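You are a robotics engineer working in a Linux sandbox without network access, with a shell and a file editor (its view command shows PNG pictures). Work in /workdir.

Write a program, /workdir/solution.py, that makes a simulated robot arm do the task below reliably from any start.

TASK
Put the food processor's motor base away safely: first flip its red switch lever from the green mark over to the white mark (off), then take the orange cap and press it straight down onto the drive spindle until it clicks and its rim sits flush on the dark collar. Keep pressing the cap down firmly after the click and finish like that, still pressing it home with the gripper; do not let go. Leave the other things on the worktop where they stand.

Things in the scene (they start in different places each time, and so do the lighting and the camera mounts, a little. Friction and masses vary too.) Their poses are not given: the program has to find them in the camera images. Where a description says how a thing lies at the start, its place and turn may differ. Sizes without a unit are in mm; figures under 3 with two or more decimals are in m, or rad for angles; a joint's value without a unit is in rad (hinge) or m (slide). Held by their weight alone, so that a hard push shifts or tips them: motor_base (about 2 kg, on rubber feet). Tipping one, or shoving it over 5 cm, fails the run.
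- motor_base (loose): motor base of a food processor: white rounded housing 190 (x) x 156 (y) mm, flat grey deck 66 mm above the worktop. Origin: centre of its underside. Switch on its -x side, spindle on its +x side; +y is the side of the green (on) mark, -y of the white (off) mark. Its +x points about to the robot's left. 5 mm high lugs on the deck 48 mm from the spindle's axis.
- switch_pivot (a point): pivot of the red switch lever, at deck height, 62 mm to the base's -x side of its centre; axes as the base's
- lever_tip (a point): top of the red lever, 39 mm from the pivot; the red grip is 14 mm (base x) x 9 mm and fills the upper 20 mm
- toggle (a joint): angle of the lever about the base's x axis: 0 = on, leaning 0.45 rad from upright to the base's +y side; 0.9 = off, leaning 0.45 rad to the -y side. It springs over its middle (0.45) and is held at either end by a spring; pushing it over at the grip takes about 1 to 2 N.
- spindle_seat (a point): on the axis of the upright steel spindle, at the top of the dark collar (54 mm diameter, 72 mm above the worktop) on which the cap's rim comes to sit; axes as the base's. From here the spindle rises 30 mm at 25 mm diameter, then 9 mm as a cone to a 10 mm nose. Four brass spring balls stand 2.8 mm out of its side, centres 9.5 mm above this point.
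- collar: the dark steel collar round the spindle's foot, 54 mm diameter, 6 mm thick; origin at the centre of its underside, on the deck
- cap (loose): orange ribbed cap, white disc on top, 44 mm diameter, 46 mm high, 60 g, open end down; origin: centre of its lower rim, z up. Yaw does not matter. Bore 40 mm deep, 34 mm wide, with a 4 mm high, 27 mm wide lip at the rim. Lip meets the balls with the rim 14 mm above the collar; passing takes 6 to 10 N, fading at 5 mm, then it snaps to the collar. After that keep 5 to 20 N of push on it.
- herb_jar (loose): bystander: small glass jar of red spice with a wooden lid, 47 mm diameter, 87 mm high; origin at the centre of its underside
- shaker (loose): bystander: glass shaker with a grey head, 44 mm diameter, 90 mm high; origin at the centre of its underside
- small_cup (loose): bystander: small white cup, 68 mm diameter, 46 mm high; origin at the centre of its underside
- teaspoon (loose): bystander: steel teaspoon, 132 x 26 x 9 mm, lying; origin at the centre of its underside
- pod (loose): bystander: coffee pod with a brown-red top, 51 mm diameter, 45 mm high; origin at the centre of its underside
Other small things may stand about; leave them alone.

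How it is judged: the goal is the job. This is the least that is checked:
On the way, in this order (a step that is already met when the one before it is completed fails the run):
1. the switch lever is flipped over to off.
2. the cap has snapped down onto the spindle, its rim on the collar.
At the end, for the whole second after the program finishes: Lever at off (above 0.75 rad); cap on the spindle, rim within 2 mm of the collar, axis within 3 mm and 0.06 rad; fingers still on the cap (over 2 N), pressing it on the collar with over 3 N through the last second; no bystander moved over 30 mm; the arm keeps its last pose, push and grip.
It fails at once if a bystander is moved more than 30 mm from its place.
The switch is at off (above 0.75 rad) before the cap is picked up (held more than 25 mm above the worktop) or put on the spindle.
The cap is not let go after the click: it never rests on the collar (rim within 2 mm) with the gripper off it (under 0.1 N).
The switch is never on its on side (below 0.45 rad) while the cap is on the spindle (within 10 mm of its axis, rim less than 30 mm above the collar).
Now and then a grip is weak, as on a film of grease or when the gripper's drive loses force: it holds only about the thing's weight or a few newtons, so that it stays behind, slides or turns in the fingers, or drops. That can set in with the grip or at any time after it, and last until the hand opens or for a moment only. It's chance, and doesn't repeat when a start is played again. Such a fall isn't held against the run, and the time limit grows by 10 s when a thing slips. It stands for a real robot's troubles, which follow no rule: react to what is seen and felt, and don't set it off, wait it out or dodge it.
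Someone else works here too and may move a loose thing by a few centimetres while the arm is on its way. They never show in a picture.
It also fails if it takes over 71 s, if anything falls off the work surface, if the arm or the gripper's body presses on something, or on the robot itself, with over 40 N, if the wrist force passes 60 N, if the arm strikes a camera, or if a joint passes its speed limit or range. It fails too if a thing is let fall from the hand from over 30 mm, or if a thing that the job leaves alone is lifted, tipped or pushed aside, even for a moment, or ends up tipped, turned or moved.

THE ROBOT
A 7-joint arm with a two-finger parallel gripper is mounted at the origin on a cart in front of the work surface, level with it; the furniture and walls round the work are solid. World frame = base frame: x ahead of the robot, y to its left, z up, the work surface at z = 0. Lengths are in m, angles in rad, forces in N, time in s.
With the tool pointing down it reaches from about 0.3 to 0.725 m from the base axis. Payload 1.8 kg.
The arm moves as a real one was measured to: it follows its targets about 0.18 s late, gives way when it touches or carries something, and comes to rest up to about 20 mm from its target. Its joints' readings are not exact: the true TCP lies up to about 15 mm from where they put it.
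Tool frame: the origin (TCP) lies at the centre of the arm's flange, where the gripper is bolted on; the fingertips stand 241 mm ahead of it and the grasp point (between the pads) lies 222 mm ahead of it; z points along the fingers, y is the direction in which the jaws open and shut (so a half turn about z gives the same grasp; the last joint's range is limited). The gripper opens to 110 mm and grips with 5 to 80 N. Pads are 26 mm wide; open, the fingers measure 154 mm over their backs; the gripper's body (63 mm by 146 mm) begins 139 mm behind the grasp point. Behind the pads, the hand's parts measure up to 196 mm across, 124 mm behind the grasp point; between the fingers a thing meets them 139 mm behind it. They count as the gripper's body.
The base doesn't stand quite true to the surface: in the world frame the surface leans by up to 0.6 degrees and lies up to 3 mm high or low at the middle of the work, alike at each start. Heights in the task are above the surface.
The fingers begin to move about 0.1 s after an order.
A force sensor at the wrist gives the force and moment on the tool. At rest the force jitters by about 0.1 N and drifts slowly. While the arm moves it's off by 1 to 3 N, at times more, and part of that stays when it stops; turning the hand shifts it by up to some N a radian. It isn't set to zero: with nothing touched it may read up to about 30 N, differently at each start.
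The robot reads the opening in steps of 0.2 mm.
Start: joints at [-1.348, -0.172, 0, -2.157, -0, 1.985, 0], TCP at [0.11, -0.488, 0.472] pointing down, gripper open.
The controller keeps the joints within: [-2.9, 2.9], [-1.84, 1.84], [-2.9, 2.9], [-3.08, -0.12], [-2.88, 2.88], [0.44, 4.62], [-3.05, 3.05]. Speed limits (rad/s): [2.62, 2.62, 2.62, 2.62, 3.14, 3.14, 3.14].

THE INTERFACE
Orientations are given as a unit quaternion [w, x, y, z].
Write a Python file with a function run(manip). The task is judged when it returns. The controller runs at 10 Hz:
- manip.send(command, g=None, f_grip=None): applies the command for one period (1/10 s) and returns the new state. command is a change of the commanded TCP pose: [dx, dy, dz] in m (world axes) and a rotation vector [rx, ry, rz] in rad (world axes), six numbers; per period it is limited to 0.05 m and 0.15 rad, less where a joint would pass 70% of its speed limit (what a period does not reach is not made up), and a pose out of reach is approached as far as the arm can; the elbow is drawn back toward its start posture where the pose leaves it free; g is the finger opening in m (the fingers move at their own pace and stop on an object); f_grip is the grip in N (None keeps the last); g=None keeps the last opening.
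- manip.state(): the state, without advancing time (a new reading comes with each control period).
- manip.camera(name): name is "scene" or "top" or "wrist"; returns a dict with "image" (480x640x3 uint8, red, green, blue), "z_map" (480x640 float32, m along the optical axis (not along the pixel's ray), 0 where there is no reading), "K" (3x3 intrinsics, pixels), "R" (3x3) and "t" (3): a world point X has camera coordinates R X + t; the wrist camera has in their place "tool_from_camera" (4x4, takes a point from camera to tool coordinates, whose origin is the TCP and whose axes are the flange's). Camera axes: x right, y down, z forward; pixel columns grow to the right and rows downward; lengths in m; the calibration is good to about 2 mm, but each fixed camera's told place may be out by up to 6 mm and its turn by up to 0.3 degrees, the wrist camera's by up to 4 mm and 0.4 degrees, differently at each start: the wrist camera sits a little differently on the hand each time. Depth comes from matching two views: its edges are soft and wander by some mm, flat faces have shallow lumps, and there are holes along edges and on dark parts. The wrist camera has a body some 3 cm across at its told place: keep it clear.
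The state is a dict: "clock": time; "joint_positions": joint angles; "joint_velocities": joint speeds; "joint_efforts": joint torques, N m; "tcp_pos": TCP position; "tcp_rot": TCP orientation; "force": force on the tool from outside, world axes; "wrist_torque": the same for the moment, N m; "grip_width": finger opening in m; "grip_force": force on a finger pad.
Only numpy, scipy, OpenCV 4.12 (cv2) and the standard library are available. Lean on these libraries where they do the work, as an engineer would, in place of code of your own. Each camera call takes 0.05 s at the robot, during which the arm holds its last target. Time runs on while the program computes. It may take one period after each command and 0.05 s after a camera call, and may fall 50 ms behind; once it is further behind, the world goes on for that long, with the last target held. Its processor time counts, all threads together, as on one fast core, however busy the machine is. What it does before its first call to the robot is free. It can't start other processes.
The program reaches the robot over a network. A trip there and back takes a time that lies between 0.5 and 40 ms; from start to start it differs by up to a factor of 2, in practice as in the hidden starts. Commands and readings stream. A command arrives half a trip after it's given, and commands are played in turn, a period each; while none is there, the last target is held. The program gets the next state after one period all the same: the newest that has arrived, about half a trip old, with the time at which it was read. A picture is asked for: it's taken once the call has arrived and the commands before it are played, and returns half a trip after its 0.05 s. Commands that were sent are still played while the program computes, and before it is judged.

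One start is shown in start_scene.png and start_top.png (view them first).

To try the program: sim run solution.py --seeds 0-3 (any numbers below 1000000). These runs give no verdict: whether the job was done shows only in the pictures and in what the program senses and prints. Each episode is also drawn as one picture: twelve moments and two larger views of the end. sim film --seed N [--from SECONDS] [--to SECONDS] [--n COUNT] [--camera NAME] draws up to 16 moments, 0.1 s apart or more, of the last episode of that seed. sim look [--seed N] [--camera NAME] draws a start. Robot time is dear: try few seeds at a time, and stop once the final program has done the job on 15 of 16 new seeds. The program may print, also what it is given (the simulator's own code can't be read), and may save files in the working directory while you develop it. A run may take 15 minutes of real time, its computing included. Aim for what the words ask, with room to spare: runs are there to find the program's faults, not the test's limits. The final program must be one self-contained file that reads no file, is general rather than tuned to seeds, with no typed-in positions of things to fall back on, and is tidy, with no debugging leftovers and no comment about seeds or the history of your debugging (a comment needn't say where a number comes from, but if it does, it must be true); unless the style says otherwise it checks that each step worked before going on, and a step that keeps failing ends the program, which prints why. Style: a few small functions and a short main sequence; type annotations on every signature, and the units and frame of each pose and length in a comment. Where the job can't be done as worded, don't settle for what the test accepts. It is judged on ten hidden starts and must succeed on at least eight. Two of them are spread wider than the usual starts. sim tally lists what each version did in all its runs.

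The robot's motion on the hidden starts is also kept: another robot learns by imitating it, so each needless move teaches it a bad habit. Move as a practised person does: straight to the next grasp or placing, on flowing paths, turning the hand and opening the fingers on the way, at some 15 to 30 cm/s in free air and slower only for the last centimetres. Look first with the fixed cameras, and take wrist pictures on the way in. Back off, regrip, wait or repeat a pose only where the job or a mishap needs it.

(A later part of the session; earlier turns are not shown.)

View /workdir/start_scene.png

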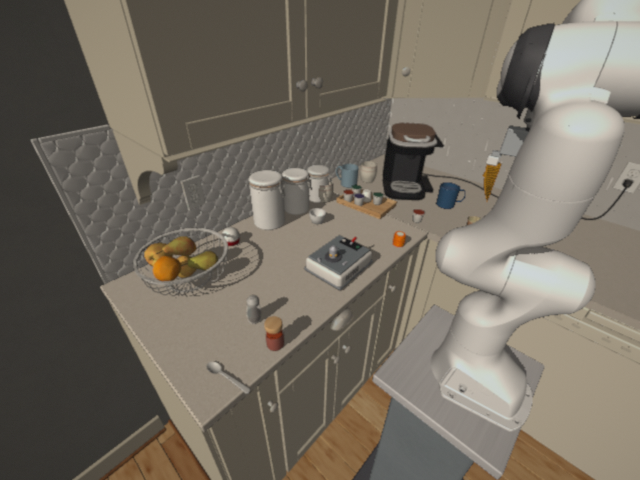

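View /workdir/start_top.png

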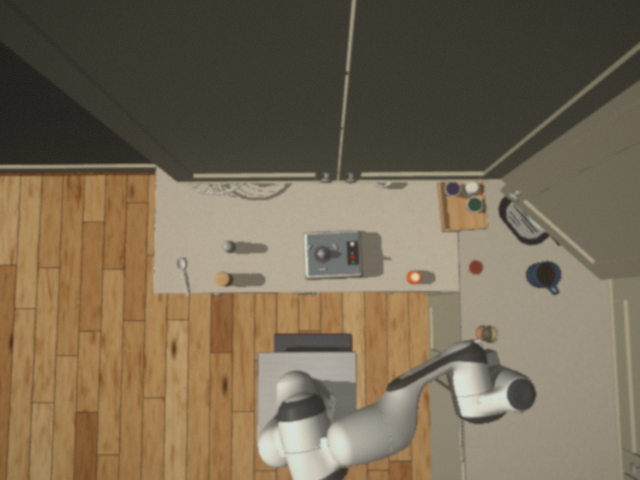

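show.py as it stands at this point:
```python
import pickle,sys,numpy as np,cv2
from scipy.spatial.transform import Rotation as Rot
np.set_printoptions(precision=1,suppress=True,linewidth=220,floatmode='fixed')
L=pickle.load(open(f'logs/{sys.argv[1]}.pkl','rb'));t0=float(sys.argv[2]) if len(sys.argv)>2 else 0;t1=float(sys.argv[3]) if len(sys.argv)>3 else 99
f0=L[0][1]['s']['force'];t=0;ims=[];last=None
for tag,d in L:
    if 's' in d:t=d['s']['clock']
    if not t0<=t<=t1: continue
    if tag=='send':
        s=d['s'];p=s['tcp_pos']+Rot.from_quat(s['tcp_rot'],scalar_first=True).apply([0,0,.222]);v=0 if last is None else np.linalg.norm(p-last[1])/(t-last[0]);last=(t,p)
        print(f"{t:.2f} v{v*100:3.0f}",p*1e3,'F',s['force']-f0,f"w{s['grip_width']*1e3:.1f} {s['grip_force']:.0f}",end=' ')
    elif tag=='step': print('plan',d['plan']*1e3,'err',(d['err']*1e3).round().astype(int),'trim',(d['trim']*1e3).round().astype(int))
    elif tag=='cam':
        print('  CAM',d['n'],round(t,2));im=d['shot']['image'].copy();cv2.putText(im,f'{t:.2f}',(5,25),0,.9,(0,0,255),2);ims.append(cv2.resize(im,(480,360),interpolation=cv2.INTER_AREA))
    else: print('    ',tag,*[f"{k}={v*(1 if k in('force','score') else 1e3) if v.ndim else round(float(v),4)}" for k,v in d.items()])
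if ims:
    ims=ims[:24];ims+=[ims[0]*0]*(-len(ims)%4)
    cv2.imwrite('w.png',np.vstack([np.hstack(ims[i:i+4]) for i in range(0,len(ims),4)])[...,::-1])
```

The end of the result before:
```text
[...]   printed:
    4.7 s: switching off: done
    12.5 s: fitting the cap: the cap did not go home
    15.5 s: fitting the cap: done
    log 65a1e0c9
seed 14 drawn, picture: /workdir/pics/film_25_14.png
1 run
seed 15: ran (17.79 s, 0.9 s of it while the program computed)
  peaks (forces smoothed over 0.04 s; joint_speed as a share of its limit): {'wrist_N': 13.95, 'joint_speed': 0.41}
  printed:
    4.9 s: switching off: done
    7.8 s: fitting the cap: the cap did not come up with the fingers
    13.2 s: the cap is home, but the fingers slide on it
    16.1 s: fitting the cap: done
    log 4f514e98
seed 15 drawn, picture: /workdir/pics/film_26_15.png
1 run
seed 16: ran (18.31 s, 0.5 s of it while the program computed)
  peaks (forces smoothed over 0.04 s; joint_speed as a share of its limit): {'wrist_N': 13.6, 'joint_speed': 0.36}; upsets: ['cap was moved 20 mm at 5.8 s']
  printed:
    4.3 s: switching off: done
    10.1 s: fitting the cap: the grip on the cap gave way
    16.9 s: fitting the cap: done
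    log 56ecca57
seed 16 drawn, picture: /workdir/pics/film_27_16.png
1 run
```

```bash
cd /workdir; python3 show.py 4f514e98 6.9 9.3 | cut -c1-130; echo ......; python3 show.py 4f514e98 12.4 | cut -c1-130| grep -v press; echo; python3 show.py 4608ecc4 8.5 | cut -c1-130 | grep -v press
```

View /workdir/w.png

```bash
cd /workdir; python3 - <<'E'
s=open('show.py').read().replace("'w.png'","'w2.png'");open('show2.py','w').write(s)
E
python3 show2.py 56ecca57 9.7 14 | cut -c1-130; echo; python3 show2.py 65a1e0c9 11.4 14.3| cut -c1-130| grep -v press
```

```text
6.91 v  0 [448.9 248.9  58.7] F [0.2 0.4 0.6] w72.0 0 plan [446.3 250.4  44.9] err [-2  1  1 -2  7  1] trim [ 1  0  2  6 -3 -1]
7.01 v  9 [447.8 250.1  49.9] F [-0.6  0.1 -0.1] w72.0 0 plan [446.3 250.4  46.4] err [-1  0  0 -2  5  0] trim [ 1  0  2  6 -3 -1]
7.11 v  5 [445.6 249.9  45.5] F [-0.2  0.0 -0.7] w72.0 0 plan [446.3 250.4  46.4] err [ 1  0  0  0 -1 -1] trim [ 1  0  2  6 -2 -1]
7.21 v  0 [445.5 249.9  45.2] F [-0.2 -0.1 -0.1] w52.2 0 plan [446.3 250.4  46.4] err [ 1  0  1  1 -1 -1] trim [ 1  0  2  6 -3 -1]
7.31 v  0 [445.4 249.9  45.1] F [-0.3 -0.2  1.5] w41.4 45 plan [446.3 250.4  46.4] err [ 1  1  1  1 -2 -1] trim [ 1  0  2  6 -3 -1
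7.41 v  0 [445.4 249.9  45.1] F [-0.1  0.1  1.2] w41.4 45 plan [446.3 250.4  54.4] err [ 1  1  1  1 -2 -3] trim [ 1  0  2  6 -3 -1
7.51 v  1 [445.5 249.9  46.1] F [-0.1  0.2 -1.2] w43.4 3 plan [446.3 250.4  66.4] err [ 1  1  0  0 -3 -4] trim [ 1  0  2  6 -3 -1]
7.61 v  6 [445.8 249.5  51.7] F [-0.6 -0.2 -0.8] w43.8 1 plan [446.3 250.4  78.4] err [ 1  1  2  2 -7 -3] trim [ 1  0  2  6 -3 -1]
7.71 v 10 [447.7 249.9  61.9] F [-0.1 -0.4 -0.3] w43.4 1 plan [446.3 250.4  90.4] err [-1  0  3  3 -8 -3] trim [ 1  0  2  6 -3 -1]
  CAM wrist 7.78
     cap score=126.0 radius=0.0121 at=[445.5 252.1  58.2] inhand=[-3.3  0.3  5.6]
  CAM wrist 7.84
     cap score=110.0 radius=0.012 at=[446.7 252.7  58.2] inhand=[-3.6  0.1 13.8]
7.94 v 12 [450.7 251.2  88.9] F [-0.0 -0.4  0.8] w3.2 0 plan [446.3 250.4  91.5] err [-4 -1  2  3  0 -3] trim [ 1  0  2  6 -4 -2]
8.04 v  5 [451.0 251.8  93.9] F [-0.2  0.1  1.2] w22.2 0 plan [446.3 250.4  91.5] err [-5 -1 -3  2  5 -3] trim [ 1  0  2  6 -4 -2]
8.14 v  1 [450.6 252.6  94.3] F [-0.4 -0.0  0.4] w59.8 0 plan [446.3 250.4  91.5] err [-4 -2 -3  1  5 -4] trim [ 1  0  2  7 -3 -2]
8.24 v  1 [449.7 252.5  93.6] F [-0.1  0.1  0.4] w70.6 0 plan [446.3 250.4  91.5] err [-3 -2 -2  0  2 -4] trim [ 0  0  2  7 -3 -2]
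  CAM wrist 8.31
     cap score=129.0 radius=0.0119 at=[447.3 251.9  58.3] inhand=[-1.9  2.7 35.0]
  CAM wrist 8.38
     cap score=129.0 radius=0.0119 at=[447.5 251.8  58.3] inhand=[-1.5  1.7 34.3]
8.47 v  2 [447.2 250.5  91.2] F [0.2 0.0 0.3] w72.0 0 plan [446.9 251.5  75.9] err [-1  0 -1  2 -3 -4] trim [ 0  0  2  7 -3 -2]
8.57 v  3 [447.3 250.3  88.5] F [-0.4 -0.0  1.7] w72.0 0 plan [447.3 251.7  63.9] err [-1  1 -5  1  1 -4] trim [ 0  0  2  7 -3 -2]
8.68 v 10 [449.2 250.5  78.9] F [-0.6  0.3  0.6] w72.0 0 plan [447.6 251.8  52.8] err [-2  1 -2 -1 13 -1] trim [ 0  0  1  7 -3 -3]
8.78 v 13 [448.7 250.5  65.8] F [-0.2 -0.5  0.1] w72.0 0 plan [447.7 251.9  49.1] err [-1  1 -1  0 13  0] trim [ 0  0  1  7 -3 -3]
8.88 v 12 [447.6 250.9  53.7] F [-0.1 -0.3 -0.4] w72.0 0 plan [447.8 251.9  47.9] err [ 0  1  0 -1  8  1] trim [ 0  0  1  7 -2 -3]
8.97 v  8 [446.6 251.2  46.2] F [-0.3  0.2 -0.4] w72.0 0 plan [447.8 251.9  47.9] err [ 1  1  3 -1  3  1] trim [ 0  0  1  7 -2 -3]
9.07 v  3 [445.7 251.0  43.0] F [-0.3 -0.1 -0.5] w52.2 0 plan [447.8 251.9  47.9] err [ 2  1  5  0 -1  1] trim [ 0  0  1  7 -1 -3]
9.18 v  0 [445.9 251.0  42.9] F [-0.1  0.2 -0.4] w40.4 45 plan [447.8 251.9  47.9] err [2 1 5 0 0 1] trim [ 0  0  2  7 -1 -3]
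9.28 v  0 [446.4 251.1  43.1] F [-0.2 -0.1 -0.4] w40.4 45 plan [447.8 251.9  55.9] err [1 1 5 1 1 1] trim [ 0  0  2  7 -1 -3]
......
12.43 v  0 [490.3 108.7 130.6] F [-2.6  1.7  6.8] w40.0 45 plan [490.7 107.7 120.7] err [ 0 -1 -2  1  2 -2] trim [ 0  2  3 12 -4 -
12.53 v  0 [490.2 108.8 130.5] F [-2.7  1.2  7.5] w40.0 45 plan [490.5 107.9 119.9] err [ 1 -1 -7  1  2 -2] trim [ 0  2  3 12 -4 -
12.63 v  0 [490.1 108.8 130.4] F [-2.9  1.2  7.8] w40.0 45 plan [490.2 108.1 119.6] err [ 1 -1 -9  1  2 -2] trim [ 0  2  3 12 -4 -
12.73 v  1 [489.9 108.9 129.9] F [-2.2  1.3  8.5] w40.0 45 plan [489.8 108.3 119.5] err [  1  -1 -10   1   2  -2] trim [ 0  2  3 1
12.83 v  1 [489.7 109.1 128.5] F [-1.0  1.6  5.8] w40.0 45 plan [489.5 108.5 119.4] err [ 1 -1 -9  1  4 -3] trim [ 0  2  3 12 -4 -
12.93 v  3 [489.2 109.1 125.1] F [1.7 0.9 0.5] w40.0 45 plan [489.4 108.6 119.4] err [ 1 -1 -6  0  6 -3] trim [ 0  2  3 12 -4 -5]
13.03 v  6 [488.9 109.0 119.6] F [-3.6 -1.3 19.9] w40.0 45 plan [489.4 108.7 119.4] err [ 1 -1  0  0  6 -3] trim [ 0  2  3 12 -4 -
13.13 v  0 [488.9 108.9 119.7] F [ 1.0 -0.1  7.1] w43.0 5 plan [489.1 108.6 119.4] err [ 0  0  0  0  6 -3] trim [ 0  2  3 12 -4 -5
  CAM wrist 13.2
     base match=0.5354 seat=[490.4 109.2  83.2] yaw=1.2097
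     cap score=138.0 radius=0.0119 at=[488.6 109.2 129.9] inhand=[ -0.3  -0.1 -10.3]
     seated off=[-0.1  0.5  0.8] force=[1.0 0.1 7.2]
13.30 v  0 [488.9 109.0 119.7] F [ 1.3 -0.0  7.0] w43.0 5 plan [489.0 109.0 119.7] err [ 0  0  0  0  6 -3] trim [ 0  2  3 12 -4 -5
13.40 v  1 [488.3 108.9 119.7] F [2.2 0.0 5.4] w43.0 5 plan [489.0 109.0 119.7] err [ 1  0  0  1  4 -1] trim [ 0  2  3 12 -4 -5]
13.50 v  1 [487.8 109.1 120.3] F [4.6 0.5 0.6] w43.0 5 plan [489.0 109.0 119.7] err [ 1  0 -1  2  0  2] trim [ 0  2  3 12 -4 -5]
13.60 v  0 [487.8 109.1 120.3] F [4.9 0.3 0.6] w43.0 5 plan [489.4 108.7 119.5] err [ 1  0 -1  2  0  3] trim [ 0  2  3 12 -4 -5]
13.70 v  0 [487.8 109.1 120.3] F [3.4 0.0 1.8] w43.8 2 plan [489.6 108.6 119.4] err [ 1  0 -1  2  0  3] trim [ 0  2  3 12 -4 -5]
13.80 v  0 [487.7 109.1 120.3] F [3.2 0.1 2.2] w44.0 2 plan [489.3 108.5 119.4] err [ 2  0 -1  2  0  3] trim [ 0  2  3 12 -4 -5]
13.90 v  0 [487.5 109.0 120.2] F [2.5 0.2 1.9] w44.8 1 plan [488.5 108.3 119.3] err [ 2  0 -1  2  0  3] trim [ 0  2  3 12 -4 -5]
14.00 v  1 [486.9 108.9 119.9] F [2.2 0.3 2.1] w46.6 1 plan [487.7 108.1 119.3] err [ 2  0 -1  2 -2  3] trim [ 0  2  3 12 -4 -5]
14.10 v  1 [485.9 108.7 119.1] F [2.9 0.8 2.6] w48.6 2 plan [486.7 107.9 119.3] err [ 3  0  0  3 -4  3] trim [ 0  2  3 12 -4 -5]
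14.20 v  1 [484.8 108.4 119.2] F [3.6 0.9 1.9] w50.6 2 plan [485.7 107.6 119.3] err [ 3  0  0  3 -4  3] trim [ 0  2  3 12 -4 -5]
14.30 v  1 [483.6 108.2 119.5] F [3.9 0.6 1.5] w52.6 2 plan [485.4 107.6 119.2] err [ 3  0  0  3 -4  3] trim [ 0  2  3 12 -4 -5]
14.40 v  1 [483.1 108.1 120.1] F [3.6 0.7 1.1] w53.0 2 plan [485.3 107.5 119.2] err [ 3  0 -1  3 -3  3] trim [ 0  2  3 12 -4 -5]
14.50 v  0 [482.8 108.0 120.3] F [3.8 0.7 1.0] w53.0 2 plan [485.9 107.7 119.3] err [ 3  0 -1  3 -3  3] trim [ 0  2  3 12 -4 -5]
14.60 v  0 [483.1 108.0 120.5] F [5.7 1.2 1.3] w51.4 3 plan [486.8 107.9 119.3] err [ 2 -1 -1  2 -2  3] trim [ 0  2  3 12 -4 -5]
14.70 v  1 [483.9 108.2 121.2] F [ 5.0  1.1 -0.0] w49.4 2 plan [487.7 108.1 119.3] err [ 2 -1 -2  2 -1  3] trim [ 0  2  3 12 -4 -5
14.80 v  1 [484.8 108.5 121.4] F [4.7 0.8 0.1] w47.4 2 plan [488.7 108.4 119.3] err [ 2 -1 -2  2  0  3] trim [ 0  2  3 12 -4 -5]
14.90 v  1 [486.1 108.8 121.1] F [3.5 0.6 1.2] w45.4 2 plan [489.6 108.6 119.4] err [ 1 -1 -2  2  0  3] trim [ 0  2  3 12 -4 -5]
15.00 v  1 [487.2 109.0 120.9] F [3.2 0.5 1.4] w43.4 3 plan [489.6 108.6 119.4] err [ 1 -1 -2  2  0  3] trim [ 0  2  3 12 -4 -5]
15.10 v  0 [487.4 109.0 120.7] F [2.5 0.5 2.8] w40.0 45 plan [489.6 108.6 119.4] err [ 2  0 -1  2  0  3] trim [ 0  2  3 12 -4 -5]
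15.20 v  0 [487.4 109.0 120.7] F [2.4 0.4 2.7] w40.0 45 plan [489.9 108.6 119.4] err [ 2  0 -1  2  0  3] trim [ 0  2  3 12 -4 -5]
15.30 v  0 [487.8 109.1 120.9] F [ 0.3 -0.3  0.3] w40.0 45 plan [490.1 108.7 119.4] err [ 2 -1 -2  2  0  3] trim [ 0  2  3 12 -4 -
15.40 v  0 [488.1 109.2 120.7] F [-1.0 -0.3  4.3] w40.0 45 plan [490.2 108.7 119.4] err [ 2 -1 -1  2  0  3] trim [ 0  2  3 12 -4 -
15.50 v  0 [488.2 109.2 120.6] F [-1.2 -0.4  6.3] w40.0 45 plan [490.3 108.7 119.4] err [ 2 -1 -1  2  0  3] trim [ 0  2  3 12 -4 -
15.60 v  0 [488.2 109.2 120.5] F [-0.9 -0.3  7.7] w40.0 45 plan [490.3 108.7 119.4] err [ 2  0 -1  2  0  3] trim [ 0  2  3 12 -4 -
15.70 v  0 [488.1 109.2 120.4] F [-0.7 -0.3  9.2] w40.0 45 plan [490.3 108.7 119.4] err [ 2  0 -1  2  0  3] trim [ 0  2  3 12 -4 -
15.80 v  0 [488.1 109.2 120.3] F [-0.7 -0.1 10.7] w40.0 45 plan [490.3 108.7 119.4] err [ 2  0 -1  2 -1  3] trim [ 0  2  3 12 -4 -
15.90 v  0 [488.1 109.2 120.3] F [-0.5 -0.2 11.4] w40.0 45 plan [490.3 108.7 119.4] err [ 2  0 -1  2 -1  3] trim [ 0  2  3 12 -4 -
16.00 v  0 [488.1 109.2 120.2] F [-0.5 -0.2 11.9] w40.0 45 plan [490.3 108.7 119.4] err [ 2  0 -1  2 -1  3] trim [ 0  2  3 12 -4 -
  CAM wrist 16.07
     base match=0.5367 seat=[490.5 109.2  83.1] yaw=1.2091
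     cap score=137.0 radius=0.012 at=[487.4 109.2 130.3] inhand=[ -0.1   0.4 -10.1]
     seated off=[-0.6  1.6  1.3] force=[-0.5  0.1 11.8]

8.57 v  0 [496.9 115.9 187.5] F [-0.5  1.3 -0.9] w41.4 45 plan [526.0  86.0 192.6] err [ 5 -1 -1  3  7 -2] trim [  1   1   3  10 -
8.67 v 20 [509.0 100.8 190.4] F [0.7 0.9 0.2] w41.4 45 plan [534.8  75.6 185.8] err [ 5  0  1  6  5 -1] trim [  1   1   3  10 -11 
8.77 v 20 [521.5  85.7 190.4] F [ 0.2 -0.2  1.1] w44.8 0 plan [539.0  70.8 175.7] err [ 3  2  2  5  7 -2] trim [  1   1   3  10 -1
  CAM wrist 8.84
     cap score=137.0 radius=0.0121 at=[525.1  88.0 198.9] inhand=[-5.4  0.0 -9.7]
     base match=0.4767 seat=[540.8  75.3  82.2] yaw=1.3815
8.94 v 15 [537.0  68.4 179.1] F [ 0.4 -0.9 -0.7] w45.4 0 plan [537.5  71.2 170.6] err [ 1  4  0  3 12  0] trim [  1   1   3  11 -1
9.04 v  8 [537.8  67.2 171.7] F [ 0.6  0.2 -0.8] w25.6 0 plan [537.5  71.2 170.0] err [1 4 2 2 6 0] trim [  1   1   3  11 -10  -4]
9.14 v  4 [537.2  68.2 168.3] F [ 0.2  0.2 -0.1] w3.4 0 plan [537.5  71.2 170.0] err [0 3 3 0 2 1] trim [ 1  1  4 11 -9 -4]
9.24 v  1 [536.9  68.9 167.5] F [-0.0  0.4 -0.3] w22.2 0 plan [537.5  71.2 170.0] err [1 2 2 0 1 2] trim [ 1  2  4 11 -9 -4]
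9.34 v  0 [537.0  69.0 167.6] F [0.2 0.3 0.0] w59.8 0 plan [537.5  71.2 170.0] err [1 2 2 0 1 2] trim [ 2  2  4 11 -9 -4]
9.44 v  0 [537.0  69.1 167.6] F [ 0.1  0.3 -0.2] w70.6 0 plan [537.5  71.2 170.0] err [0 2 2 0 1 2] trim [ 2  2  4 11 -9 -4]
  CAM wrist 9.51
     nocap score=0.0
     cap score=110.0 radius=0.012 at=[539.8  74.3 142.5] inhand=[-5.8 -1.0 25.2]
  CAM wrist 9.57
     cap score=137.0 radius=0.0121 at=[539.7  74.2 142.5] inhand=[-5.6 -0.7 25.3]
9.68 v  0 [537.6  69.6 168.3] F [0.4 0.3 0.3] w72.0 0 plan [539.1  73.9 154.6] err [ 0  2  0 -1  2  1] trim [ 2  2  4 11 -9 -4]
9.78 v  2 [538.2  70.5 166.6] F [0.1 0.2 2.0] w72.0 0 plan [539.6  74.1 142.6] err [ 0  2 -5 -1  4  2] trim [ 2  2  4 11 -9 -4]
9.88 v  9 [540.7  72.5 158.6] F [0.7 0.4 1.1] w72.0 0 plan [539.8  74.1 135.2] err [-2  1 -3 -2 10  3] trim [ 2  2  4 11 -9 -3]
9.97 v 12 [541.2  73.6 146.9] F [ 0.3  0.4 -0.0] w72.0 0 plan [539.9  74.1 132.8] err [-2  0 -3  0  8  3] trim [ 1  2  4 11 -8 -3]
10.07 v 10 [541.0  74.1 136.8] F [ 0.0  0.7 -0.3] w72.0 0 plan [539.9  74.1 131.9] err [-1  0 -1  0  3  2] trim [ 1  2  4 11 -8 -3
10.18 v  6 [541.0  74.2 130.8] F [ 0.5  0.7 -0.8] w72.0 0 plan [539.9  74.1 131.9] err [-1  0  2  0  0  2] trim [ 1  2  3 11 -8 -3
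10.28 v  2 [540.9  74.2 128.7] F [-0.1  0.3 -0.6] w52.2 0 plan [539.9  74.1 131.9] err [-1  0  3  1 -2  2] trim [ 1  2  4 11 -8 -3
10.38 v  1 [540.1  74.6 128.4] F [-2.0  0.0  2.2] w42.0 45 plan [539.9  74.1 131.9] err [ 0 -1  4  1 -4  1] trim [ 1  2  4 11 -8 -
  CAM wrist 10.44
     base match=0.4916 seat=[539.0  78.0  82.4] yaw=1.3838
     cap score=139.0 radius=0.0121 at=[541.0  76.0 141.8] inhand=[ -1.4  -1.0 -13.5]
     seated off=[-2.0 -4.0 13.3] force=[-1.8 -0.3  1.8]
10.61 v  0 [540.1  74.6 128.4] F [-2.0 -0.0  1.7] w42.0 45 plan [537.0  76.9 124.8] err [ 0  0  3  1 -4  1] trim [ 1  2  4 11 -8 -
10.71 v  0 [539.9  74.8 128.1] F [-1.5 -0.7  5.7] w42.0 45 plan [536.8  77.1 119.8] err [-2  1  0  2 -4  2] trim [ 1  2  4 11 -8 -
10.81 v  1 [539.9  75.2 127.0] F [-1.4 -0.5  7.2] w42.0 45 plan [536.7  77.1 116.6] err [-3  2 -2  2 -2  2] trim [ 1  2  4 11 -8 -
10.91 v  2 [539.2  75.1 125.3] F [-1.0 -0.7  9.5] w41.8 45 plan [536.7  77.1 115.5] err [-2  2 -5  2 -1  2] trim [ 1  2  4 11 -8 -
11.01 v  3 [538.6  75.2 122.8] F [-0.0  0.2  5.6] w41.8 45 plan [536.7  77.1 115.1] err [-2  2 -6  1  1  2] trim [ 1  2  4 11 -8 -
11.11 v  7 [537.6  75.9 116.2] F [-4.2  3.8 19.2] w41.6 45 plan [536.7  77.1 115.0] err [-1  1 -1  1  1  0] trim [ 1  2  4 11 -8 -
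11.21 v  1 [537.9  77.0 115.8] F [-0.7 -0.7  9.9] w41.6 45 plan [536.1  77.5 115.0] err [-1  0 -1  1  2 -2] trim [ 1  2  4 11 -8 -
11.31 v  0 [537.9  77.0 115.8] F [-0.8 -0.6  9.8] w41.6 45 plan [536.0  77.7 114.9] err [-1  0 -1  1  2 -2] trim [ 1  2  4 11 -8 -
11.41 v  0 [537.9  77.0 115.8] F [-0.8 -0.7 10.0] w41.6 45 plan [535.9  77.7 114.9] err [-2  0 -1  1  2 -2] trim [ 1  2  4 11 -8 -
11.51 v  0 [537.9  77.0 115.7] F [-0.7 -0.6 10.1] w41.6 45 plan [535.9  77.7 114.9] err [-2  1 -1  1  2 -2] trim [ 1  2  4 11 -8 -
11.61 v  0 [537.8  77.0 115.7] F [-0.5 -0.6 10.4] w41.6 45 plan [535.9  77.7 114.9] err [-2  1 -1  1  2 -2] trim [ 1  2  4 11 -8 -
11.71 v  0 [537.8  77.0 115.7] F [-0.5 -0.5 10.8] w41.6 45 plan [535.9  77.7 114.9] err [-2  1 -1  1  2 -2] trim [ 1  2  4 11 -8 -
  CAM wrist 11.78
     base match=0.4948 seat=[538.1  78.6  82.3] yaw=1.3858
     cap score=140.0 radius=0.0121 at=[538.1  78.9 129.9] inhand=[ -1.8  -0.3 -14.2]
     seated off=[-0.1 -1.1  1.6] force=[-0.2 -0.8 11.0]
```

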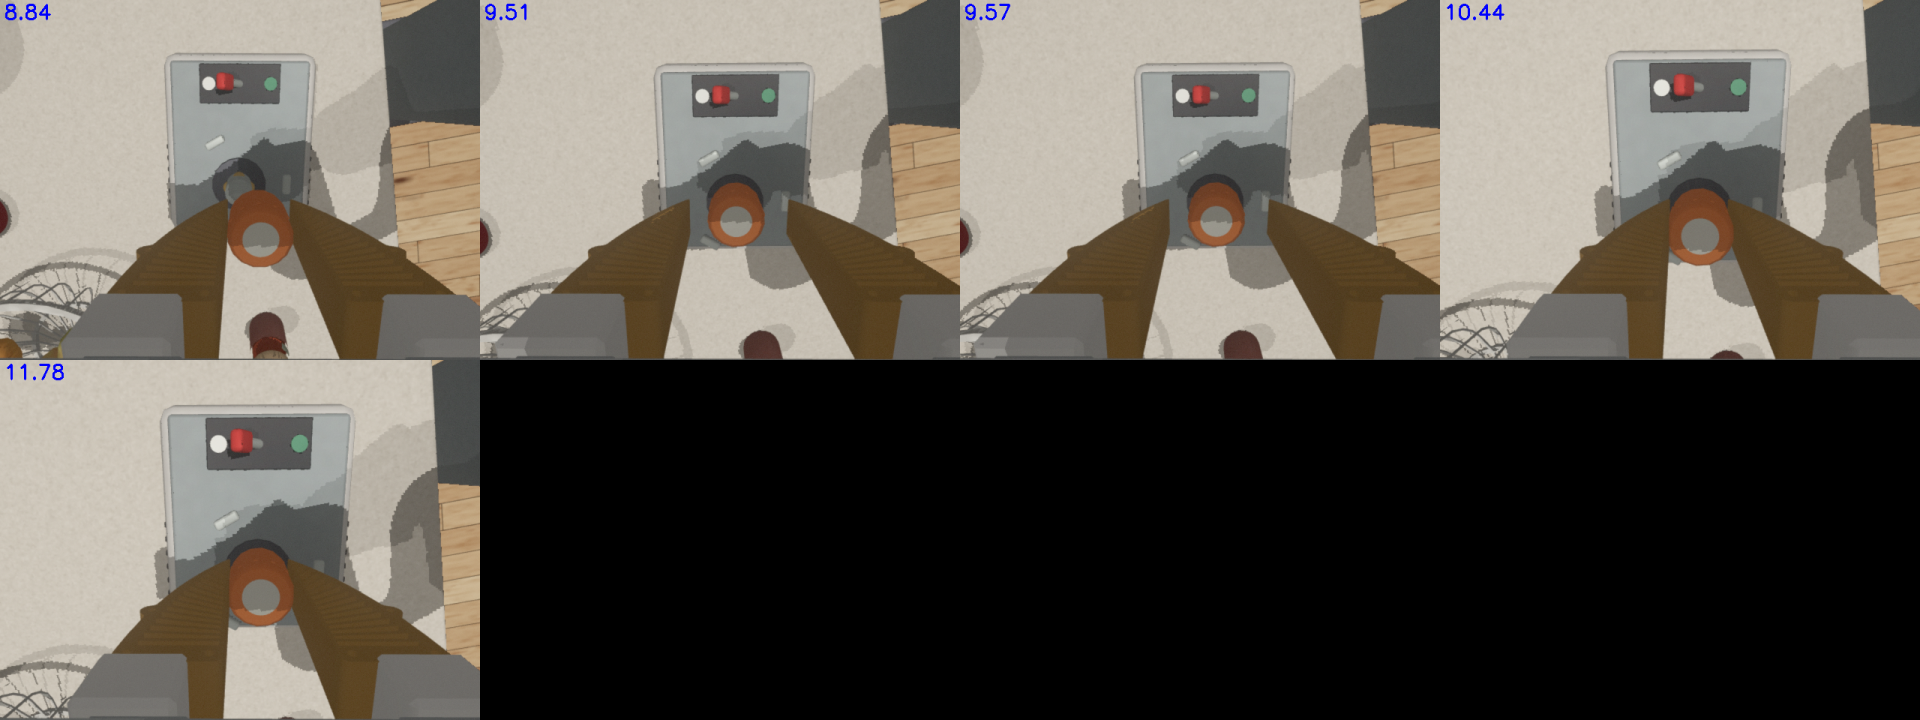

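```text
9.73 v  0 [533.8 291.8  96.5] F [-0.8  2.2 -1.8] w41.4 45 plan [532.0 262.9 132.6] err [-1 -1  4  5 -7 -6] trim [-1 -1  4  6  0 -3
9.83 v 20 [533.4 278.5 111.4] F [ 0.7  0.7 -1.4] w41.4 45 plan [531.5 241.3 148.8] err [ -1   4   2   9 -12   7] trim [-1 -1  4  6
9.93 v 26 [534.9 259.3 129.5] F [ 0.9  0.7 -0.2] w41.4 45 plan [531.0 218.3 162.9] err [ -3   6   1  11 -11  -2] trim [-1 -1  4  7
10.03 v 28 [536.4 237.8 147.8] F [ 0.7  0.6 -0.9] w41.4 45 plan [530.5 193.7 174.0] err [ -5   6  -1  11  -8 -11] trim [-1  0  4  
10.13 v 27 [536.8 215.4 163.5] F [ 0.5  1.2 -0.1] w43.0 5 plan [530.1 167.2 179.0] err [ -6   5  -2  11  -7 -10] trim [-2  0  4  8
  CAM wrist 10.2
     cap score=115.0 radius=0.0119 at=[536.1 213.3 177.2] inhand=[ -1.5  -0.1 -11.6]
10.30 v 25 [537.1 176.6 178.7] F [ 0.3 -1.9  0.6] w43.0 5 plan [530.2 135.9 171.5] err [-7  2 -2  3  2 -4] trim [-2  0  4  9 -2 -4
10.40 v 18 [535.0 158.5 178.9] F [-0.7  0.9  0.3] w43.0 5 plan [530.5 117.9 159.4] err [-5 -2 -2  1 -2 -2] trim [-2  0  4  9 -2 -4
10.50 v 20 [534.8 140.0 171.2] F [-0.1 -0.1  0.4] w43.0 5 plan [531.1 106.3 142.5] err [-5 -2  1  0  0 -4] trim [-2  0  4  9 -2 -5
10.60 v 24 [533.8 120.2 157.7] F [ 0.4 -0.9 -0.0] w43.0 5 plan [531.7 102.4 123.2] err [-3  0  3 -3  1 -2] trim [-3  0  4  9 -2 -5
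10.70 v 22 [532.6 106.0 141.1] F [ 0.7 -2.1 -0.5] w43.0 5 plan [532.4 106.4 103.7] err [-2  1  3 -4  3  0] trim [-3  0  4  9 -2 -5
10.80 v 18 [531.4 101.4 123.3] F [-0.6 -0.7 -0.4] w43.0 5 plan [533.0 116.1  88.0] err [ 0  1  2 -3  5  6] trim [-3  0  4  8 -2 -5
10.90 v 18 [530.4 105.7 105.9] F [-0.4 -0.8 -0.3] w43.0 5 plan [533.3 119.6  77.4] err [ 2  0  0 -3  5  7] trim [-3  0  4  8 -2 -5
11.00 v 17 [529.7 114.1  90.6] F [ 0.2  0.8 -1.4] w43.0 5 plan [533.5 120.5  71.4] err [ 3  1 -1 -3  3  5] trim [-3  0  4  8 -2 -4
11.10 v 13 [529.7 119.6  78.5] F [ 0.0  0.2 -1.3] w43.0 5 plan [533.7 120.8  65.4] err [ 4  0  0 -3  1  3] trim [-3  0  4  8 -2 -4
11.20 v  9 [530.3 121.5  69.7] F [-0.0  1.0 -0.6] w43.0 5 plan [533.9 121.0  59.4] err [ 3 -1  2 -3  0  2] trim [-2  0  4  8 -2 -4
11.30 v  7 [531.2 121.7  62.8] F [ 0.3  0.1 -1.2] w43.0 5 plan [534.1 121.0  53.4] err [ 2 -1  3 -2  0  2] trim [-2  0  4  8 -2 -4
11.40 v  5 [531.9 121.8  57.3] F [ 0.4  0.6 -1.1] w43.0 5 plan [534.2 121.0  49.2] err [ 2 -1  3 -2  0  2] trim [-2  0  4  8 -2 -4
11.50 v  4 [532.3 121.9  52.9] F [ 0.3  0.2 -1.2] w43.0 5 plan [534.3 121.0  47.8] err [ 2 -1  1 -2  0  2] trim [-2  0  4  7 -2 -4
11.60 v  3 [532.5 121.9  49.8] F [ 0.2 -0.1 -1.0] w43.0 5 plan [534.3 121.0  47.3] err [ 2 -1  0 -2  0  2] trim [-2  0  4  7 -1 -4
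11.70 v  2 [532.5 121.9  48.0] F [ 0.2 -0.2 -0.8] w41.4 45 plan [534.3 121.0  47.3] err [ 2 -1  0 -2 -1  2] trim [-2  0  4  7 -2 -
11.80 v  1 [532.4 121.9  47.3] F [ 0.2  0.0 -0.2] w60.4 0 plan [534.3 121.0  47.3] err [ 2 -1  0 -2 -1  2] trim [-2  0  4  7 -2 -3
11.90 v  0 [532.4 121.8  47.2] F [ 0.2  0.1 -0.0] w70.6 0 plan [534.3 121.0  47.3] err [ 2 -1  0 -2 -1  2] trim [-2  0  4  7 -2 -3
  CAM wrist 11.97
     cap score=106.0 radius=0.0121 at=[531.7 123.5  57.9] inhand=[ -1.7  -0.4 -10.7]
  CAM wrist 12.04
     cap score=115.0 radius=0.012 at=[531.7 123.7  57.9] inhand=[ -1.9  -0.5 -10.7]
12.14 v  0 [532.4 121.8  47.2] F [0.1 0.1 0.2] w72.0 0 plan [532.1 123.5  46.9] err [ 2  0  0 -2 -1  2] trim [-2  0  4  7 -2 -3]
12.24 v  0 [532.4 121.7  47.2] F [0.3 0.0 0.4] w72.0 0 plan [532.1 123.5  46.9] err [ 1  1  0 -3  2  1] trim [-1  0  4  7 -2 -3]
12.34 v  1 [531.8 121.6  47.0] F [-0.1  0.1  0.2] w52.2 0 plan [532.1 123.5  46.9] err [ 0  2  0 -1  3  0] trim [-1  0  4  7 -2 -3
12.44 v  0 [531.7 121.8  47.0] F [-0.0 -0.1  0.6] w41.4 45 plan [532.1 123.5  46.9] err [0 2 0 0 3 0] trim [-1  0  4  7 -1 -3]
12.54 v  0 [531.7 121.9  47.0] F [ 0.0 -0.1  0.5] w41.4 45 plan [532.1 123.5  54.9] err [0 2 0 0 3 0] trim [-1  0  4  7 -1 -3]
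12.64 v  1 [531.0 121.9  48.0] F [-0.2 -0.1 -1.9] w41.4 45 plan [532.1 123.5  66.9] err [ 1  2 -1  1 -2  0] trim [-1  0  4  7 -1 -
12.74 v  6 [530.7 121.9  53.6] F [ 0.2 -0.2 -2.0] w41.4 45 plan [532.1 123.5  78.9] err [ 1  2  1  3 -9  0] trim [-1  0  4  7 -1 -
12.84 v 10 [531.8 122.2  63.6] F [-0.2 -0.2 -1.4] w41.4 45 plan [532.1 123.5  90.9] err [  0   1   2   3 -10   0] trim [-1  0  4  
  CAM wrist 12.91
     cap score=126.0 radius=0.0121 at=[531.2 123.9  76.4] inhand=[ -1.7  -0.2 -10.9]
13.01 v 12 [533.5 122.7  83.9] F [ 0.0  0.4 -0.2] w41.4 45 plan [531.7 109.0 113.6] err [-1  1  2  3 -8  0] trim [-1  1  4  7 -2 -
13.11 v 12 [532.4 119.9  95.7] F [-0.9  1.6 -2.3] w41.4 45 plan [531.1  90.8 131.4] err [ 0 -1  3  2 -8 -2] trim [-1  1  5  7 -3 -
13.21 v 19 [530.5 108.8 110.8] F [ 0.7  1.6 -1.1] w41.4 45 plan [530.5  69.6 148.2] err [  1   1   1   0 -10  -1] trim [-1  0  5  
13.31 v 25 [529.0  90.9 128.0] F [-0.3  0.9 -2.0] w41.4 45 plan [529.9  47.0 163.0] err [  2   2   2  -1 -11  -2] trim [-1  1  5  
13.41 v 29 [527.8  68.1 145.6] F [-0.8  0.3 -1.2] w41.4 45 plan [529.3  23.0 175.2] err [  3   4   1  -2 -10   0] trim [-1  1  5  
13.51 v 29 [526.5  43.8 161.6] F [ 0.2 -0.0 -1.0] w41.4 45 plan [528.7  -3.2 181.9] err [ 3  5  0 -4 -7  1] trim [-1  1  5  7 -5 -
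13.61 v 28 [525.4  19.2 174.3] F [0.1 0.0 0.9] w41.4 45 plan [528.3 -30.0 184.7] err [ 4  6  0 -7 -3  2] trim [-1  1  5  7 -5 -3]
13.71 v 26 [524.6  -5.8 181.9] F [ 0.2 -0.1  0.7] w41.4 45 plan [527.8 -57.0 186.1] err [ 4  5 -1 -9  1  2] trim [-1  1  5  7 -5 -
13.81 v 26 [523.7 -31.3 185.2] F [0.5 0.5 0.1] w41.4 45 plan [527.3 -84.0 187.0] err [ 5  4 -1 -9  4  1] trim [ 0  2  5  6 -5 -3]
13.91 v 26 [522.6 -57.7 186.6] F [ 1.0 -0.4 -0.4] w41.4 45 plan [ 526.9 -109.2  187.6] err [ 5  3 -1 -6  5  0] trim [ 0  2  5  6 -
  CAM wrist 13.97
     cap score=106.0 radius=0.012 at=[521.4 -60.3 197.7] inhand=[ -1.8  -0.2 -10.9]
     base match=0.3822 seat=[ 531.5 -162.4   84.4] yaw=1.4461

11.41 v  0 [452.1 -62.6 122.1] F [-1.4  0.4  5.4] w40.6 45 plan [453.1 -63.2 112.5] err [ 1  0 -1 -2  6 -1] trim [-2  1  4  8 -7 -
11.51 v  1 [452.3 -62.7 121.2] F [-1.9  0.2  5.6] w40.6 45 plan [453.1 -63.2 111.4] err [ 1  0 -5 -2  6 -2] trim [-2  1  4  8 -7 -
11.61 v  0 [452.4 -62.8 120.8] F [-0.3  0.1  1.4] w44.4 45 plan [453.1 -63.2 111.0] err [ 1  0 -8 -3  7 -1] trim [-2  1  4  8 -7 -
11.71 v  3 [451.9 -63.1 117.4] F [0.3 0.1 0.7] w45.4 45 plan [453.1 -63.2 110.9] err [ 1  0 -6 -2  7 -1] trim [-2  1  4  8 -7 -4]
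11.81 v  5 [451.2 -63.0 112.3] F [1.2 0.2 1.0] w45.4 45 plan [453.1 -63.2 110.9] err [ 2  0 -1 -2  5 -1] trim [-2  1  4  8 -7 -4]
11.91 v  4 [451.2 -62.7 108.4] F [1.1 0.5 0.6] w45.6 45 plan [453.1 -63.2 110.8] err [ 2  0  2 -2  3 -1] trim [-2  1  4  8 -7 -4]
12.01 v  2 [451.1 -62.4 106.4] F [1.3 0.2 1.1] w45.6 45 plan [453.1 -63.2 110.8] err [ 2 -1  4 -2  0 -1] trim [-2  1  4  8 -7 -4]
  CAM wrist 12.09
     base match=0.4636 seat=[452.4 -60.2  80.0] yaw=1.8647
     cap score=127.0 radius=0.0122 at=[451.1 -63.0 139.7] inhand=[  1.2  -0.7 -33.3]
     seated off=[-3.6  0.7 13.7] force=[1.4 0.5 2.4]
12.19 v  0 [451.1 -62.4 106.3] F [1.1 0.5 1.0] w45.6 45 plan [451.1 -62.4 106.2] err [ 2 -1  5 -2  0 -1] trim [-2  1  4  8 -7 -4]
12.29 v  0 [451.2 -62.4 106.3] F [0.8 0.1 0.9] w45.6 45 plan [451.1 -62.4 106.2] err [ 1 -1  3 -2  1  0] trim [-2  1  4  8 -7 -4]
12.39 v  0 [451.2 -62.4 106.3] F [0.5 0.2 0.6] w45.6 45 plan [451.1 -62.4 106.2] err [ 0  0  0 -2  1  0] trim [-2  1  4  8 -7 -4]
  CAM wrist 12.47
     base match=0.4651 seat=[452.4 -60.2  79.9] yaw=1.8647
     cap score=127.0 radius=0.0122 at=[451.0 -63.0 139.6] inhand=[  1.1  -0.4 -33.3]
     seated off=[-3.5  0.9 13.7] force=[0.9 0.4 1.5]
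  CAM wrist 12.54
     cap score=126.0 radius=0.0122 at=[451.0 -63.1 139.7] inhand=[  1.2  -0.4 -33.3]
12.64 v  0 [451.2 -62.4 106.4] F [0.6 0.2 0.6] w45.6 0 plan [451.1 -62.4 106.2] err [ 0  0  0 -2  1  0] trim [-2  1  4  8 -7 -4]
12.74 v  0 [451.3 -62.5 106.4] F [0.2 0.2 0.2] w61.6 0 plan [451.1 -62.4 106.2] err [ 0  0  0 -2  1  0] trim [-2  1  4  8 -7 -4]
12.84 v  0 [451.2 -62.7 106.4] F [-0.1  0.3 -0.0] w70.8 0 plan [451.1 -62.4 106.2] err [ 0  0  0 -1  1  0] trim [-2  1  4  8 -7 -4
  CAM wrist 12.92
     nocap score=6.0
     cap score=107.0 radius=0.0122 at=[451.0 -63.1 139.9] inhand=[  0.9  -0.4 -33.4]
  CAM wrist 12.99
     cap score=121.0 radius=0.0121 at=[451.1 -63.1 139.8] inhand=[  0.9  -0.6 -33.3]
13.09 v  0 [451.2 -62.9 106.5] F [-0.3  0.3  0.0] w72.0 0 plan [451.4 -63.2 121.9] err [0 0 2 0 1 0] trim [-2  1  4  8 -7 -4]
13.19 v  2 [450.8 -63.0 108.0] F [ 0.1  0.4 -2.0] w72.0 0 plan [451.4 -63.2 126.5] err [ 0  0  7 -1 -1  0] trim [-2  1  4  8 -7 -4
13.29 v  8 [449.4 -63.0 115.8] F [ 0.1 -0.1  0.1] w72.0 0 plan [451.4 -63.2 128.0] err [ 2  0  5 -1 -8  0] trim [-2  1  4  8 -7 -4
13.39 v  8 [450.3 -63.2 124.2] F [-0.1 -0.2  0.2] w72.0 0 plan [451.4 -63.2 128.6] err [ 1  0  2 -1 -4  1] trim [-2  1  4  8 -7 -4
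13.49 v  6 [450.5 -63.2 130.4] F [-0.2 -0.1  0.5] w72.0 0 plan [451.4 -63.2 128.6] err [ 1  0 -3 -1  0  1] trim [-2  1  4  8 -8 -4
13.59 v  3 [450.7 -63.3 133.5] F [-0.1  0.1  0.2] w55.0 0 plan [451.4 -63.2 128.6] err [ 1  0 -5 -1  3  1] trim [-2  1  4  8 -8 -4
13.69 v  1 [450.9 -63.3 134.1] F [ 0.2  0.1 -0.2] w39.8 45 plan [451.4 -63.2 128.6] err [ 0  0 -6  0  4  1] trim [-2  1  4  8 -7 -
  CAM wrist 13.77
     base match=0.4741 seat=[453.0 -61.4  80.0] yaw=1.8623
     cap score=119.0 radius=0.0121 at=[450.9 -64.2 139.9] inhand=[ 1.0  0.1 -5.8]
     seated off=[-3.5  1.6 13.9] force=[0.2 0.1 0.2]
13.93 v  0 [451.0 -63.3 134.1] F [ 0.3  0.2 -0.1] w39.8 45 plan [451.7 -60.0 121.5] err [ 0  0 -6  0  4  0] trim [-2  1  4  8 -7 -
14.03 v  1 [451.4 -62.9 133.4] F [-1.1 -0.8  5.1] w39.8 45 plan [451.8 -59.8 120.6] err [ 0  1 -9  0  5 -1] trim [-2  1  4  8 -7 -
14.13 v  2 [451.4 -62.3 131.1] F [-1.8 -0.9  7.3] w39.8 45 plan [451.8 -59.8 120.3] err [ 0  2 -9  1  7  0] trim [-2  1  4  8 -7 -
14.23 v  1 [451.1 -62.5 130.1] F [-1.0 -0.1  7.1] w39.8 45 plan [451.7 -59.8 120.2] err [ 1  3 -9  2  8  1] trim [-2  1  4  8 -7 -
```

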